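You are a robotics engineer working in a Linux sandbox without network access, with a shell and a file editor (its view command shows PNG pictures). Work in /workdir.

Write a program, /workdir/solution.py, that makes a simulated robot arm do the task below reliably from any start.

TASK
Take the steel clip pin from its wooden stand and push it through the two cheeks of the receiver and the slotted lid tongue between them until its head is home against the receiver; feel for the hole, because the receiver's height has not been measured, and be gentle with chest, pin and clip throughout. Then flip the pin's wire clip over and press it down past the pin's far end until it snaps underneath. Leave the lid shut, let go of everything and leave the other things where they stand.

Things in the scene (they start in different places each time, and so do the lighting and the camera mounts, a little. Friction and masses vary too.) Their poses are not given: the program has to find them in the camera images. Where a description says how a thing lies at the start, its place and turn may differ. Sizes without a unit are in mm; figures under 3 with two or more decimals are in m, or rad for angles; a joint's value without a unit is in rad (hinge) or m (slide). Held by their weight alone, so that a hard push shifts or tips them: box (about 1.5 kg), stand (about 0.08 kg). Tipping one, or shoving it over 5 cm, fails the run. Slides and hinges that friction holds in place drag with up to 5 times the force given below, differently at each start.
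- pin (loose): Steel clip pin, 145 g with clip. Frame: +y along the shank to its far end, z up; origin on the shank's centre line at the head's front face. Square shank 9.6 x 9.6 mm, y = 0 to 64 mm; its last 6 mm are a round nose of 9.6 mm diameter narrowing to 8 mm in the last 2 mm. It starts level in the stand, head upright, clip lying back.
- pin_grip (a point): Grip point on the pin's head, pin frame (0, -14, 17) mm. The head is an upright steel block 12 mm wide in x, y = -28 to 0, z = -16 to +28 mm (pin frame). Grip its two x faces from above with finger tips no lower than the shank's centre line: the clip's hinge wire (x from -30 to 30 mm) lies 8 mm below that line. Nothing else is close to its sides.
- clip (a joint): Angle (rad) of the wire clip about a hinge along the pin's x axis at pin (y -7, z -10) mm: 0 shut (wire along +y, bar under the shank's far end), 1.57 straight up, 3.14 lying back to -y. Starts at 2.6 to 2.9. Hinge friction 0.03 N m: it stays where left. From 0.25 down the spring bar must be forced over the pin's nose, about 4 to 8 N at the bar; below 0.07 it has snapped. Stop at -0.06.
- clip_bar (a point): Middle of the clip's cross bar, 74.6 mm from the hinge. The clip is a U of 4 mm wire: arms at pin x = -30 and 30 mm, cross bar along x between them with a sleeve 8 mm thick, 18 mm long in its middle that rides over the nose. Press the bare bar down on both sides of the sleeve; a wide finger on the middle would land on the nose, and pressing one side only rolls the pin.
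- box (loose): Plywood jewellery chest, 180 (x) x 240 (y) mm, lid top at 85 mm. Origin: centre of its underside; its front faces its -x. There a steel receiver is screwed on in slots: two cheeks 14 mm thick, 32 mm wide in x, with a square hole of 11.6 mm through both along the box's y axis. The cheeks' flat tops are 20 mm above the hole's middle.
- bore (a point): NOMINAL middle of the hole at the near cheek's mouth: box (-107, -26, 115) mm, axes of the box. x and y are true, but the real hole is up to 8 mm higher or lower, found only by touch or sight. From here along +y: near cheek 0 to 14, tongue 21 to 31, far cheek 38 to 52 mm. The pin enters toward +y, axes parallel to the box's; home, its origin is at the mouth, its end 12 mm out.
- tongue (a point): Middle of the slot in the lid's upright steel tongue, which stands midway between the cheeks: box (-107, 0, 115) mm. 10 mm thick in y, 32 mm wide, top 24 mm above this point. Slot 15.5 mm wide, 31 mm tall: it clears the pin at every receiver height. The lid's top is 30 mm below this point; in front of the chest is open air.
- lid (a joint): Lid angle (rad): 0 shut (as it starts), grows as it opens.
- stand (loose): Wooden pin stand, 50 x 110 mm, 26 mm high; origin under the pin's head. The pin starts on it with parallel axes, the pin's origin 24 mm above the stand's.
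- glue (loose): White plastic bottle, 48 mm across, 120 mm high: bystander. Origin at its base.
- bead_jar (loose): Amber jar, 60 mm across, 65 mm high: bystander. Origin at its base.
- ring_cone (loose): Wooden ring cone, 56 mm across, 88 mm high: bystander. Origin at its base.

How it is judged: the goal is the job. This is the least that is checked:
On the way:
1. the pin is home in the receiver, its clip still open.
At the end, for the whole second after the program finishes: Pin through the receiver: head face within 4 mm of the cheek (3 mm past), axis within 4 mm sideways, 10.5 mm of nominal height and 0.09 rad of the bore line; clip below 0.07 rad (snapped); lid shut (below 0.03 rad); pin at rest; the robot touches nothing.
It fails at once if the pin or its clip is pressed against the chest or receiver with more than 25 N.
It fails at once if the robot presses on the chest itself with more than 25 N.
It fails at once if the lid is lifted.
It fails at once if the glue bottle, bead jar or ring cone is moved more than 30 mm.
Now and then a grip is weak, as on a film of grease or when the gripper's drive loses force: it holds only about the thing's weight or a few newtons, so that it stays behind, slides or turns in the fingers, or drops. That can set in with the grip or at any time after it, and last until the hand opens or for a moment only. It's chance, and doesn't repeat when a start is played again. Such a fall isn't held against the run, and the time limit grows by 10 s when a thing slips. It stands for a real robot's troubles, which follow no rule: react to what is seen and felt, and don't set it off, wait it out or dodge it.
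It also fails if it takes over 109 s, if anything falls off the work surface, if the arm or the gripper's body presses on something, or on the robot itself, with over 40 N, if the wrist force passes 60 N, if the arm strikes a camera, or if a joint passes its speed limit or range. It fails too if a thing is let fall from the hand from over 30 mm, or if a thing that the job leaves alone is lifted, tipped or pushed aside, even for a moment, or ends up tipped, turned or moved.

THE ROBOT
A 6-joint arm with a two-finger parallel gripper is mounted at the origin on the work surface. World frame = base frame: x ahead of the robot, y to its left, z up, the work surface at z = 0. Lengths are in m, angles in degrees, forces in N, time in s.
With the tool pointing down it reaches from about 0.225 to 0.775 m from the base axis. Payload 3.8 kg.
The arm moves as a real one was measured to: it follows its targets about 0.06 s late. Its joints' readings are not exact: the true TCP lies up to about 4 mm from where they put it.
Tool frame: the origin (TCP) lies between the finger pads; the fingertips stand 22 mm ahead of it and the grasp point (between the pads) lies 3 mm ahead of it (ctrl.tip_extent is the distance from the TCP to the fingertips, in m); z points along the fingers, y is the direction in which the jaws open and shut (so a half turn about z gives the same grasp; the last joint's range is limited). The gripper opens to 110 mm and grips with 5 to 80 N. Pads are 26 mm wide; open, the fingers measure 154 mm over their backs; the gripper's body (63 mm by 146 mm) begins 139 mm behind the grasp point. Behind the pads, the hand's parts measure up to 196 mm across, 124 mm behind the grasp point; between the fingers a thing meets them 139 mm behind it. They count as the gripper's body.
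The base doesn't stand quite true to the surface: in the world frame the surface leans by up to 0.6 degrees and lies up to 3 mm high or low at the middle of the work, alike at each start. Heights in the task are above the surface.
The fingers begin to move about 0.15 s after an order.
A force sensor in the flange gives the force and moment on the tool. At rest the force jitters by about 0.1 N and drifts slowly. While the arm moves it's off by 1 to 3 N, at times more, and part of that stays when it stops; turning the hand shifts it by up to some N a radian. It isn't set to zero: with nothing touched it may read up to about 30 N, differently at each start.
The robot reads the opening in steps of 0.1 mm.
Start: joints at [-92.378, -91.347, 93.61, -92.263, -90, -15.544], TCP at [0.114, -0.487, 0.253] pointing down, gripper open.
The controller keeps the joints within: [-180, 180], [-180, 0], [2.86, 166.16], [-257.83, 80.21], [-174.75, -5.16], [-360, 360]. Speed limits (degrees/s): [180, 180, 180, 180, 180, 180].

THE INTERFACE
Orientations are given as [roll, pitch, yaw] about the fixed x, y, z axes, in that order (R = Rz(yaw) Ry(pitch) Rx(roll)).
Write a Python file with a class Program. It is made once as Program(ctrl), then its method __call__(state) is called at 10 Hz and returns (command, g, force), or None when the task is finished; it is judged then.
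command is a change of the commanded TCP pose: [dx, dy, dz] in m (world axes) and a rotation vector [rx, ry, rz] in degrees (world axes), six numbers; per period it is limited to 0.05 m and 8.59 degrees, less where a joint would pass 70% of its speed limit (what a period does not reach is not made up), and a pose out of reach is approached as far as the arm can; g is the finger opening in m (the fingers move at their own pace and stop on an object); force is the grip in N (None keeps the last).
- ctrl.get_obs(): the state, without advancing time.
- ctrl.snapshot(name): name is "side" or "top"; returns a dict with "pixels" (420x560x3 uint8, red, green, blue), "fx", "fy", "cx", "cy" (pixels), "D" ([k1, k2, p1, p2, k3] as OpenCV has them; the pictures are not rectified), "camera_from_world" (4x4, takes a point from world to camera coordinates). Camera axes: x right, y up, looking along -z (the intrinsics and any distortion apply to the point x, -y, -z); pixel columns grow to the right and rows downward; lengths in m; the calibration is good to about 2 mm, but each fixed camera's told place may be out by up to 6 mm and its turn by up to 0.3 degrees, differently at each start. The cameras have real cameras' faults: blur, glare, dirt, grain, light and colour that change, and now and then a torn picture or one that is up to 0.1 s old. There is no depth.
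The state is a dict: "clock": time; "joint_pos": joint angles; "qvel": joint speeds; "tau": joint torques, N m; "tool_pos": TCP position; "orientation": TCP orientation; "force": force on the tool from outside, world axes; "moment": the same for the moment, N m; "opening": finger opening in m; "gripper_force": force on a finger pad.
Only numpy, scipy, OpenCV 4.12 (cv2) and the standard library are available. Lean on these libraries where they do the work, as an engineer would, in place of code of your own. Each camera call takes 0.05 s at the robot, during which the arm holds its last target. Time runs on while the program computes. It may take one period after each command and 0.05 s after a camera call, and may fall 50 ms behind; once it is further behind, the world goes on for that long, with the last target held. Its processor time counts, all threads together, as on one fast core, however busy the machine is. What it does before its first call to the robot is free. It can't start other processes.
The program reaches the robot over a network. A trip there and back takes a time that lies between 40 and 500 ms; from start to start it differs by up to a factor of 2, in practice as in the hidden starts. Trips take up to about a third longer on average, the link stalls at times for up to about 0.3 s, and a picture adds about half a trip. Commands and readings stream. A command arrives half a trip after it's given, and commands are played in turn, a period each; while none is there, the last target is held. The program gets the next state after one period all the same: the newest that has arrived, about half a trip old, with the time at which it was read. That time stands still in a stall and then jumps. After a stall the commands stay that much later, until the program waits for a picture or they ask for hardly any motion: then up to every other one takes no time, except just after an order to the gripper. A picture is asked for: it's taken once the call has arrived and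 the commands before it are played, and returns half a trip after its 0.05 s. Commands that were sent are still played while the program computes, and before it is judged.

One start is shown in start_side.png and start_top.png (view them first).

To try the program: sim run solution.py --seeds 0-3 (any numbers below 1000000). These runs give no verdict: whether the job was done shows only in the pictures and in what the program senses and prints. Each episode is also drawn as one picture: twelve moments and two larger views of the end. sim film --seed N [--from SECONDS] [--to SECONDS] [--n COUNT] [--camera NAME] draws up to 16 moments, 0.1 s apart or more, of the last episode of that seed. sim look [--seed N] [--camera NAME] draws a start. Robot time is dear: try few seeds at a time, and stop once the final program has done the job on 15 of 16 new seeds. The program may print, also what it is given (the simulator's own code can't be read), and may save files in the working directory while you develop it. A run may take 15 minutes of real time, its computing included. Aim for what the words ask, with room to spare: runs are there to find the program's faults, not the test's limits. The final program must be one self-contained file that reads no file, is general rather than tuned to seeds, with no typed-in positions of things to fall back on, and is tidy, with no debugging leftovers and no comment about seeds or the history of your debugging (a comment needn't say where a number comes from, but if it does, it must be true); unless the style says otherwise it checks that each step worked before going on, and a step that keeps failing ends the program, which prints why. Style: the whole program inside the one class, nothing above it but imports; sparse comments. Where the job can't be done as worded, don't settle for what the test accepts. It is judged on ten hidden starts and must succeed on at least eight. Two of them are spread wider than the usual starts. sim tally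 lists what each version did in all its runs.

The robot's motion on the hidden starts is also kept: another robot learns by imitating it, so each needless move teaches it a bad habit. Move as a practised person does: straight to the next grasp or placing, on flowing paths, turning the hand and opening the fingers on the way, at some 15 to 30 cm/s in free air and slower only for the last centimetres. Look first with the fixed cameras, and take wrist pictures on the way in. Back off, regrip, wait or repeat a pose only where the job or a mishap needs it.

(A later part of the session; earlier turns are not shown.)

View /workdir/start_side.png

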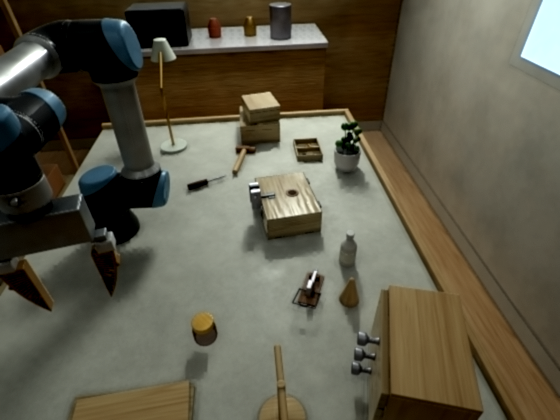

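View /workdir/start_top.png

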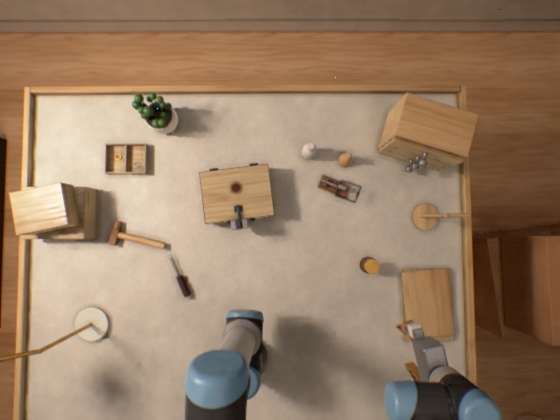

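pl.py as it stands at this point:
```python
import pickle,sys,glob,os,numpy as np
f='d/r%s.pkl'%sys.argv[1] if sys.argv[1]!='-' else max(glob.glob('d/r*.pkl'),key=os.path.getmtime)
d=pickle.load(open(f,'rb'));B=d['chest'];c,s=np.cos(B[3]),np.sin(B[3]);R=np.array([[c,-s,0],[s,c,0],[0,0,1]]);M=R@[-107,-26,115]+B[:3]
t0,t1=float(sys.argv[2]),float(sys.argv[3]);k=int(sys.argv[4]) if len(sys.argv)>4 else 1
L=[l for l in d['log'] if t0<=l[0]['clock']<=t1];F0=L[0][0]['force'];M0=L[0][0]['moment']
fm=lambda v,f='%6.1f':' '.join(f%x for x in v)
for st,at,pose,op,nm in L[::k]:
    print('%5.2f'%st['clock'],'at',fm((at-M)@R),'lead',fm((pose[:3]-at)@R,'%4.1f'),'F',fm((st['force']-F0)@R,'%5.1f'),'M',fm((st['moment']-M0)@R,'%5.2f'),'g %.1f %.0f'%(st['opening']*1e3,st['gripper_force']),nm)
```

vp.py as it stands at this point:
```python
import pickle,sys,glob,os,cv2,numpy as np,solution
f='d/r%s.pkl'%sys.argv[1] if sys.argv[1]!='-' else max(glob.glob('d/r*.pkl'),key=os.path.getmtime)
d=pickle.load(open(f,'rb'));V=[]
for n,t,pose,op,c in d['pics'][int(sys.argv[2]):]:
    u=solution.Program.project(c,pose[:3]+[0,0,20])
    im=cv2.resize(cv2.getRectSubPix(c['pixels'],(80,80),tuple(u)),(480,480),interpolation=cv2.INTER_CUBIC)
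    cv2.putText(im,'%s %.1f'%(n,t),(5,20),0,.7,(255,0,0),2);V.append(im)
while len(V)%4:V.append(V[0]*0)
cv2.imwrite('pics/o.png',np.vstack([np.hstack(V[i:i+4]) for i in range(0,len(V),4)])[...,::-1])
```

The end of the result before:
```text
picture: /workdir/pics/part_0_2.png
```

View /workdir/pics/part_0_2.png

View /workdir/pics/film_27_3.png

```bash
cd /workdir; python3 pl.py 111150 5.0 8.6; python3 vp.py 111150 2;  python3 pl.py 101017 22 40 2;python3 pl.py 101185 25 40 2
```

View /workdir/pics/o.png

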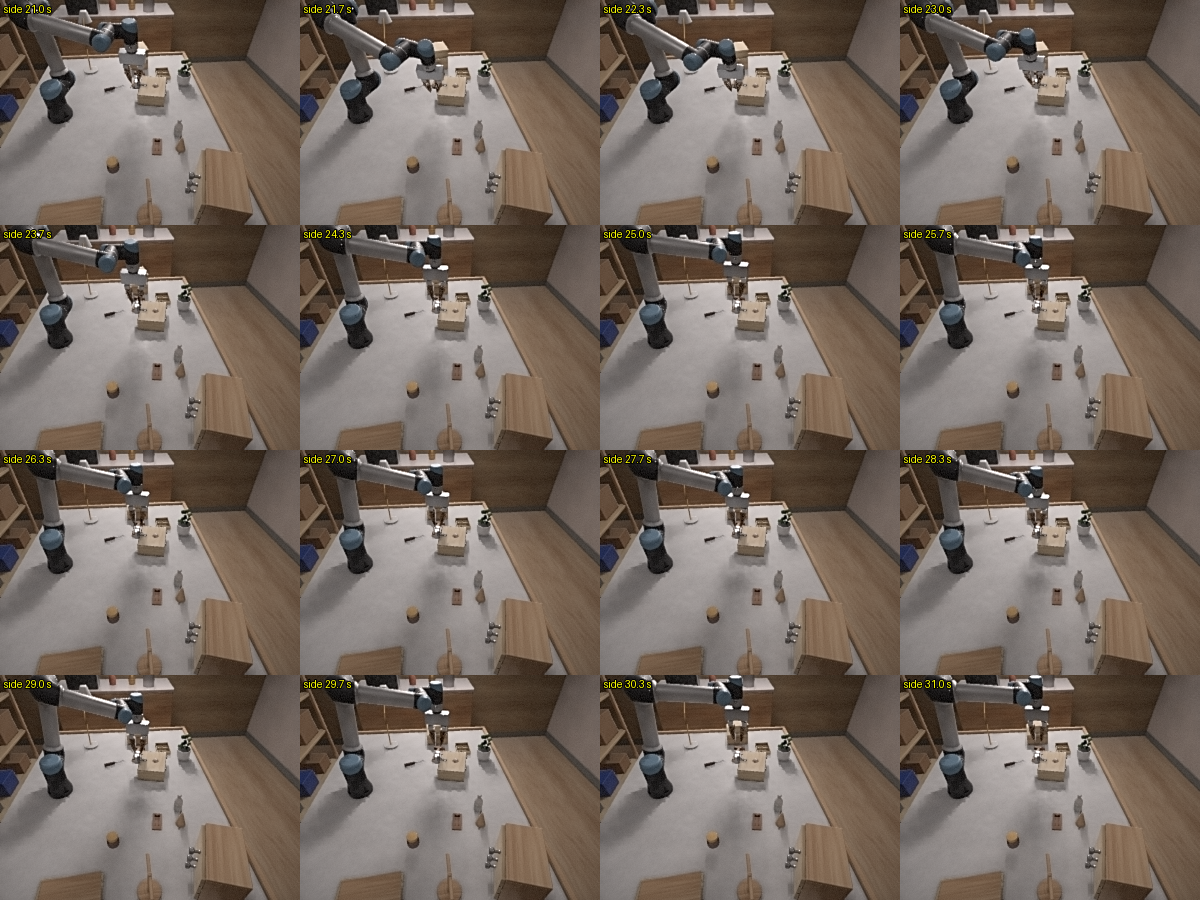

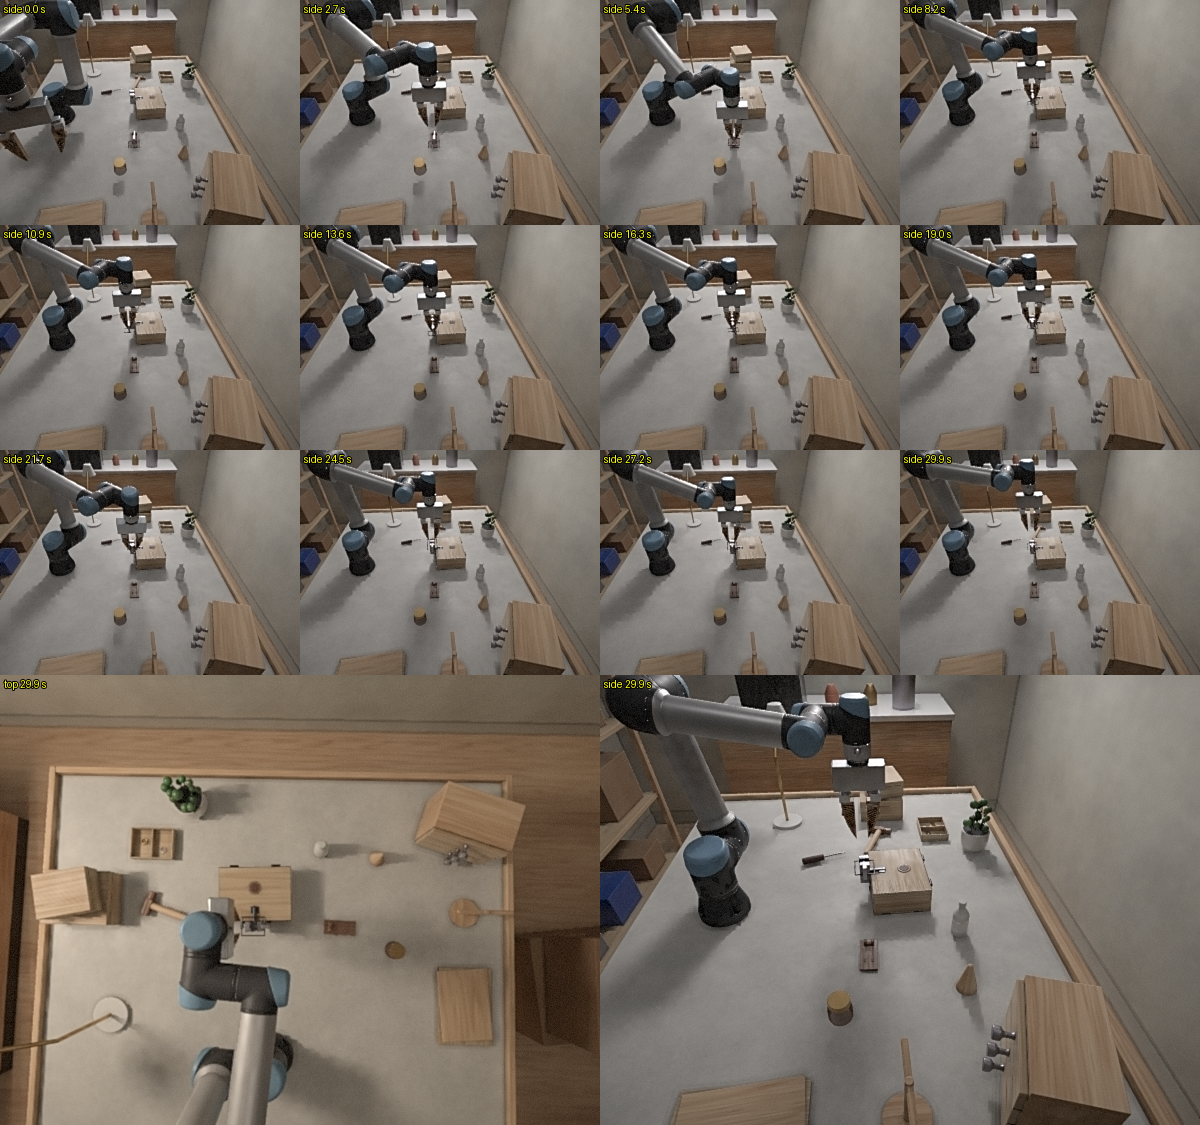

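```text
 5.09 at  214.5 -395.5  -76.3 lead -0.0  0.0 -10.7 F   0.0   0.0   0.0 M  0.00  0.00  0.00 g 35.0 0 pick
 5.19 at  214.5 -395.5  -82.9 lead -0.0  0.0 -4.1 F   0.2  -1.3   0.1 M -0.02 -0.01  0.01 g 35.0 0 pick
 5.29 at  214.3 -395.4  -86.6 lead  0.1 -0.0 -0.4 F   0.6  -0.3   0.3 M -0.02 -0.01  0.01 g 35.0 0 pick
 5.39 at  214.4 -395.4  -87.1 lead  0.1 -0.0  0.1 F   0.2   0.2   0.5 M -0.00  0.00 -0.00 g 35.0 0 pick
 5.49 at  214.4 -395.4  -87.1 lead  0.0 -0.0  0.1 F   0.6  -0.0   0.8 M  0.01 -0.00  0.00 g 35.0 0 pick
 5.59 at  214.4 -395.4  -87.0 lead  0.0  0.0  0.0 F  -0.0  -0.0   0.4 M  0.00  0.01  0.00 g 15.0 0 pick
 5.69 at  214.5 -395.4  -87.0 lead -0.0  0.0  2.6 F   0.0  -0.1   0.5 M -0.04  0.08  0.01 g 9.5 70 carry/glide
 5.79 at  214.4 -395.5  -87.0 lead  0.0  0.0  9.9 F   0.3  -0.3   0.8 M -0.03  0.06  0.01 g 9.5 70 carry/glide
 5.89 at  214.4 -395.5  -86.9 lead  0.1  0.0 18.3 F   0.2  -0.4  -0.2 M -0.07 -0.04  0.00 g 11.0 13 carry/glide
 5.99 at  214.3 -395.4  -85.1 lead  0.2 -0.0 29.1 F   1.1   0.8  -1.8 M  0.01 -0.11 -0.00 g 11.0 12 carry/glide
 6.09 at  214.2 -395.4  -79.1 lead  0.2 -0.0 40.7 F   0.4   0.5  -1.9 M -0.01  0.07 -0.01 g 10.7 12 carry/glide
 6.19 at  214.3 -395.4  -70.8 lead  0.2 -0.0 52.4 F   0.5  -0.7  -2.6 M -0.03 -0.05 -0.00 g 6.6 70 carry/glide
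 6.29 at  214.2 -395.3  -59.2 lead  0.2 -0.1 60.7 F  -0.2  -1.3  -2.2 M -0.02 -0.05  0.00 g 6.6 70 carry/glide
 6.39 at  214.3 -395.3  -42.7 lead  0.2 -0.1 64.2 F   0.3  -0.5  -2.5 M -0.04 -0.02  0.00 g 6.6 70 carry/glide
 6.49 at  214.4 -395.4  -23.4 lead -3.3  4.4 63.7 F  -0.8  -0.3  -1.1 M -0.04 -0.02  0.00 g 6.6 70 carry/glide
 6.59 at  214.4 -395.4   -4.8 lead -14.7 19.1 54.9 F  -0.2  -0.6  -3.1 M -0.03  0.02  0.03 g 6.6 70 carry/glide
 6.69 at  214.4 -395.4   15.2 lead -30.3 39.3 35.4 F   2.9   0.3  -1.0 M -0.09 -0.12 -0.00 g 6.6 70 carry/glide
 6.79 at  212.1 -392.5   34.3 lead -43.7 56.8 16.3 F   1.7  -1.7  -1.1 M -0.18 -0.22  0.00 g 6.6 70 carry/glide
 6.89 at  203.4 -381.2   47.1 lead -50.7 65.9  3.8 F   1.6  -1.5   1.3 M -0.12 -0.11  0.00 g 6.6 70 carry/glide
 6.99 at  189.2 -362.5   50.6 lead -52.3 67.7  0.4 F   1.4  -0.6  -0.6 M -0.06 -0.04  0.01 g 6.6 70 carry/glide
 7.09 at  173.3 -341.9   50.6 lead -52.1 67.5  0.5 F  -0.2   0.1  -0.5 M -0.03  0.00  0.01 g 6.6 70 carry/glide
 7.19 at  157.5 -321.4   50.7 lead -52.0 67.4  0.5 F   0.6   0.2  -0.1 M -0.02 -0.03  0.01 g 6.6 70 carry/glide
 7.29 at  141.8 -301.0   50.8 lead -52.0 67.4  0.5 F  -0.0  -0.9  -2.1 M -0.07 -0.04  0.00 g 6.6 70 carry/glide
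 7.39 at  126.0 -280.6   51.0 lead -52.0 67.4  0.6 F   0.2   0.1   0.8 M -0.06 -0.03  0.01 g 6.6 70 carry/glide
 7.49 at  110.3 -260.2   51.2 lead -52.0 67.4  0.5 F   0.5   0.2  -0.0 M -0.06 -0.01  0.00 g 6.6 70 carry/glide
 7.59 at   94.5 -239.7   51.2 lead -52.0 67.4  0.6 F   1.0  -0.4  -1.9 M -0.06 -0.03  0.00 g 6.6 70 carry/glide
 7.69 at   78.8 -219.3   51.4 lead -52.0 67.4  0.6 F   0.0  -0.1  -0.9 M -0.07 -0.03  0.01 g 6.6 70 carry/glide
 7.79 at   63.1 -198.9   51.5 lead -50.9 66.1  0.6 F   1.0   0.3  -1.1 M -0.09 -0.02  0.01 g 6.6 70 carry/glide
 7.89 at   47.4 -178.5   51.7 lead -44.5 62.4 -0.2 F   1.8   0.7  -0.7 M -0.09 -0.03  0.00 g 6.6 70 carry/glide
 7.99 at   31.7 -158.1   51.8 lead -33.4 56.4 -2.0 F  -0.4  -1.8  -1.7 M -0.06 -0.00 -0.01 g 6.6 70 carry/glide
 8.09 at   16.7 -138.6   52.0 lead -20.2 48.4 -5.8 F  -0.1   0.2  -0.7 M -0.06  0.14  0.02 g 6.6 70 carry/glide
 8.19 at    5.8 -121.1   51.7 lead -9.5 37.9 -8.3 F  -0.0   0.5  -0.9 M -0.05  0.13 -0.00 g 6.6 70 carry/glide
 8.29 at   -0.3 -106.0   50.4 lead -3.4 28.3 -9.2 F   1.4  -0.1  -1.7 M -0.04  0.10  0.01 g 6.6 70 carry/glide
 8.39 at   -3.0  -93.7   47.3 lead -0.7 18.4 -7.0 F   0.9  -0.3  -0.5 M  0.03  0.01 -0.00 g 6.6 70 carry/glide
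 8.49 at   -3.8  -85.3   44.1 lead  0.1 10.0 -3.9 F   1.1  -0.2  -1.0 M -0.04 -0.02  0.01 g 6.6 70 carry/wait
 8.59 at   -3.9  -79.5   41.8 lead  0.1  4.2 -1.5 F   1.2  -0.5  -1.5 M -0.07 -0.05  0.00 g 6.6 70 carry/wait
22.05 at   -0.9  -43.4   42.5 lead -0.0 18.4  5.2 F   0.0   0.0   0.0 M  0.00  0.00  0.00 g 35.0 1 flip/glide
22.25 at   -1.0  -31.3   46.6 lead -0.0 18.9  1.2 F  -1.4   0.4   1.2 M  0.20  0.01  0.01 g 35.0 1 flip/glide
22.45 at   -0.9  -18.8   48.1 lead -0.0 18.9 -2.7 F  -1.4  -0.3   2.0 M  0.39 -0.04  0.00 g 35.0 1 flip/glide
22.65 at   -1.0   -6.1   47.0 lead -0.0 21.5 -8.5 F  -0.1   0.0   2.6 M  0.56 -0.06  0.02 g 35.0 1 flip/glide
22.85 at   -0.9    7.8   42.5 lead -0.1 15.7 -9.7 F  -0.0   0.7   1.3 M  0.76 -0.06  0.02 g 35.0 1 flip/glide
23.05 at   -1.0   21.1   34.6 lead  0.0  0.6  7.7 F  -0.4   1.2   0.5 M  0.89 -0.06  0.03 g 35.0 0 press/glide
23.25 at   -1.2   22.9   35.8 lead  0.2  3.3 17.9 F  -0.4   2.1  -1.2 M  0.97 -0.03  0.02 g 35.0 0 press/glide
23.45 at   -0.9   21.1   49.8 lead -0.1 15.3 -1.1 F  -0.5   0.9   0.3 M  0.77 -0.07  0.01 g 35.0 0 press/glide
23.65 at   -0.8   33.2   53.4 lead -0.2  9.1 -14.5 F   0.1   2.6   1.7 M  1.22 -0.08  0.01 g 35.0 0 press/glide
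23.85 at   -1.0   38.6   43.3 lead -0.0 13.0 -11.6 F  -0.8   2.3   3.0 M  1.14 -0.04  0.02 g 35.0 1 press/glide
24.05 at   -0.8   47.3   35.5 lead -0.1 12.9 -11.9 F   0.5   3.0   3.7 M  1.44 -0.07  0.01 g 35.0 1 press/glide
24.25 at   -0.9   56.2   27.8 lead -0.1 10.8 -13.8 F  -0.1   2.3   2.1 M  1.14 -0.10  0.02 g 35.0 1 press/glide
24.45 at   -0.9   63.9   19.0 lead -0.1  4.1 -7.3 F  -0.6   0.2   1.7 M  0.86 -0.09  0.01 g 35.0 0 press/settle
24.65 at   -1.0   67.8   11.9 lead  0.0  0.2 -0.2 F   0.1   1.2   1.0 M  0.88 -0.16  0.00 g 35.0 0 press/tare
24.85 at   -0.9   67.9   11.7 lead -0.0  0.3 -0.8 F  -0.5   1.0   1.6 M  0.84 -0.12  0.01 g 35.0 0 press
25.05 at   -0.9   67.9   11.7 lead -0.1  1.1 -2.9 F  -0.4   1.3   1.6 M  0.84 -0.14  0.01 g 35.0 0 press
25.25 at   -0.9   68.5    9.9 lead -0.1  1.1 -3.4 F   0.1   1.5   1.3 M  0.89 -0.11  0.01 g 35.0 0 press
25.45 at   -0.9   69.2    7.7 lead -0.1  1.0 -3.4 F  -0.4   1.4   1.9 M  0.91 -0.13  0.02 g 35.0 1 press
25.65 at   -0.9   69.9    5.5 lead -0.1  0.9 -3.5 F  -0.3   1.3   1.8 M  0.95 -0.12  0.01 g 35.0 1 press
25.85 at   -0.9   70.5    3.2 lead -0.1  0.8 -3.5 F  -0.1   1.1   2.0 M  0.97 -0.14  0.01 g 35.0 1 press
26.05 at   -0.9   71.0    0.9 lead -0.1  0.7 -3.5 F  -0.3   1.4   1.3 M  1.02 -0.15  0.00 g 35.0 1 press
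26.25 at   -0.8   71.5   -1.3 lead -0.2  0.6 -3.6 F  -0.4   1.7   3.4 M  0.95 -0.11 -0.00 g 35.0 1 press
26.45 at   -0.7   71.8   -3.4 lead -0.3  0.5 -3.8 F  -0.3   2.1   4.8 M  1.04 -0.07  0.02 g 35.0 2 press
26.65 at   -0.6   72.2   -5.6 lead -0.4  0.3 -3.9 F  -1.0   1.9   6.5 M  1.14 -0.04  0.00 g 35.0 3 press
26.85 at   -0.8   72.5   -8.1 lead -0.2  0.1 -3.7 F  -0.3   2.6   3.2 M  1.35 -0.09  0.01 g 35.0 1 press
27.05 at   -0.8   72.7  -10.5 lead -0.2  0.0 -3.7 F  -0.1   2.4   3.2 M  1.31 -0.12  0.01 g 35.0 1 press
27.25 at   -0.9   72.7  -12.9 lead -0.1 -0.0 -3.2 F  -0.4   2.3   1.4 M  1.18 -0.14  0.01 g 35.0 1 press
27.45 at   -0.9   72.8  -15.2 lead -0.1 -0.0 -0.9 F  -0.7   2.4   1.2 M  1.21 -0.16  0.01 g 35.0 1 press/settle
27.65 at   -0.9   72.8  -16.0 lead -0.0 -0.0  9.3 F  -0.8   1.9   1.3 M  1.21 -0.15  0.01 g 35.0 1 glide
27.85 at   -1.2   72.8  -13.2 lead  0.2 -0.0 33.6 F  -0.8   1.3  -1.2 M  1.04 -0.04  0.01 g 35.0 0 glide
28.05 at   -1.2   72.8    5.3 lead  0.2 -0.0 47.9 F  -1.1   1.8  -1.2 M  1.06 -0.02  0.03 g 35.0 0 glide
28.25 at   -0.9   72.7   37.7 lead -0.1 -0.0 33.8 F  -0.4   0.8  -1.2 M  1.05 -0.04  0.01 g 35.0 0 glide
28.45 at   -0.8   72.7   64.5 lead -0.2  0.0  9.4 F   0.0   2.5   0.4 M  1.04 -0.06  0.01 g 35.0 0 
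25.09 at    1.7  -29.9   55.2 lead -0.0 22.6 -0.1 F   0.0   0.0   0.0 M  0.00  0.00  0.00 g 35.0 1 flip/glide
25.28 at    1.7  -17.8   56.2 lead -0.0 24.2 -5.5 F  -0.4   2.0  -0.1 M  0.18 -0.02 -0.05 g 35.0 0 flip/glide
25.48 at    1.7   -5.2   54.6 lead -0.1 25.5 -12.1 F  -1.1   0.9  -0.5 M  0.37 -0.03 -0.08 g 35.0 0 flip/glide
25.68 at    1.8    9.2   49.3 lead -0.1 12.6 -5.9 F  -0.3   1.7   0.3 M  0.53 -0.06 -0.09 g 35.0 0 press/glide
25.89 at    1.6   21.1   41.7 lead  0.1 -2.1 16.3 F   0.2   1.5   0.9 M  0.57 -0.05 -0.09 g 35.0 0 press/glide
26.08 at    1.5   21.3   45.8 lead  0.2 11.1 16.0 F  -0.5   2.6  -0.9 M  0.80 -0.03 -0.12 g 35.0 0 press/glide
26.28 at    1.9   21.2   59.5 lead -0.2 15.9 -8.3 F  -0.7   2.0  -1.0 M  0.69 -0.05 -0.12 g 35.0 0 press/glide
26.48 at    1.8   33.4   60.2 lead -0.2 12.5 -16.7 F  -1.6   2.5   0.4 M  0.84 -0.05 -0.13 g 35.0 0 press/glide
26.68 at    1.8   38.6   49.9 lead -0.2 16.2 -14.1 F   0.0   3.5   3.0 M  1.04 -0.03 -0.12 g 35.0 1 press/glide
26.88 at    1.8   47.6   42.4 lead -0.2 15.2 -15.2 F  -1.1   3.3   2.9 M  1.09 -0.06 -0.11 g 35.0 1 press/glide
27.08 at    1.8   56.3   34.5 lead -0.1 10.5 -14.7 F  -0.2   2.5   1.1 M  0.72 -0.11 -0.12 g 35.0 1 press/glide
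27.28 at    1.7   63.8   25.4 lead -0.1  3.0 -5.7 F  -1.0   2.1   0.9 M  0.59 -0.07 -0.11 g 35.0 0 press/settle
27.48 at    1.6   66.7   19.8 lead  0.0  0.1 -0.1 F  -0.2   2.0   0.6 M  0.62 -0.11 -0.11 g 35.0 0 press/tare
27.68 at    1.7   66.7   19.8 lead -0.0  0.3 -0.8 F  -0.2   1.7   0.8 M  0.61 -0.10 -0.12 g 35.0 0 press
27.88 at    1.7   66.7   19.8 lead -0.0  1.1 -3.0 F  -0.2   1.9   0.9 M  0.61 -0.09 -0.11 g 35.0 0 press
28.08 at    1.8   67.1   18.7 lead -0.1  1.4 -4.2 F  -0.8   1.7   0.6 M  0.59 -0.09 -0.13 g 35.0 0 press
28.28 at    1.7   67.8   16.5 lead -0.1  1.2 -4.2 F  -0.4   1.5   0.7 M  0.64 -0.10 -0.11 g 35.0 0 press
28.49 at    1.7   68.6   14.2 lead -0.1  1.1 -4.1 F  -0.2   1.7   0.8 M  0.66 -0.12 -0.11 g 35.0 0 press
28.68 at    1.7   69.2   12.0 lead -0.1  1.0 -4.2 F  -0.4   1.6   1.2 M  0.70 -0.12 -0.11 g 35.0 0 press
28.88 at    1.8   69.7    9.8 lead -0.1  0.8 -4.3 F  -0.1   2.4   1.1 M  0.72 -0.11 -0.11 g 35.0 0 press
29.09 at    1.8   70.2    7.5 lead -0.1  0.7 -4.3 F  -0.3   2.6   2.4 M  0.68 -0.08 -0.10 g 35.0 1 press
29.28 at    1.9   70.6    5.4 lead -0.2  0.6 -4.5 F  -0.8   2.1   3.6 M  0.74 -0.04 -0.11 g 35.0 2 press
29.48 at    2.0   70.9    3.3 lead -0.4  0.4 -4.7 F  -0.5   2.7   5.8 M  0.74  0.02 -0.13 g 35.0 3 press
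29.68 at    1.9   71.3    0.8 lead -0.2  0.2 -4.5 F  -0.5   3.0   2.5 M  1.04 -0.08 -0.12 g 35.0 1 press
29.88 at    1.8   71.5   -1.6 lead -0.2  0.0 -4.5 F  -0.1   2.8   2.6 M  1.01 -0.09 -0.12 g 35.0 1 press
30.08 at    1.8   71.5   -4.0 lead -0.1  0.0 -4.0 F  -0.4   3.0   1.1 M  0.92 -0.11 -0.11 g 35.0 1 press
30.29 at    1.8   71.6   -6.5 lead -0.1 -0.1 -1.6 F  -0.3   3.3   0.7 M  0.93 -0.15 -0.12 g 35.0 0 press/settle
30.48 at    1.7   71.6   -7.9 lead -0.0 -0.0  2.3 F   0.0   3.4   0.2 M  0.95 -0.13 -0.11 g 35.0 0 glide
30.68 at    1.8   71.6   -7.9 lead -0.1 -0.1 20.6 F  -0.3   3.3   0.7 M  0.95 -0.14 -0.10 g 35.0 0 glide
30.88 at    1.5   71.5   -3.2 lead  0.2  0.1 48.7 F  -0.5   2.4  -1.0 M  0.78 -0.04 -0.11 g 35.0 0 glide
31.08 at    1.5   71.5   18.2 lead  0.1  0.0 54.4 F   0.2   3.3  -2.2 M  0.78 -0.04 -0.12 g 35.0 0 glide
31.28 at    1.8   71.5   51.2 lead -0.1  0.0 30.8 F   0.2   1.8  -0.2 M  0.77 -0.05 -0.13 g 35.0 0 glide
```

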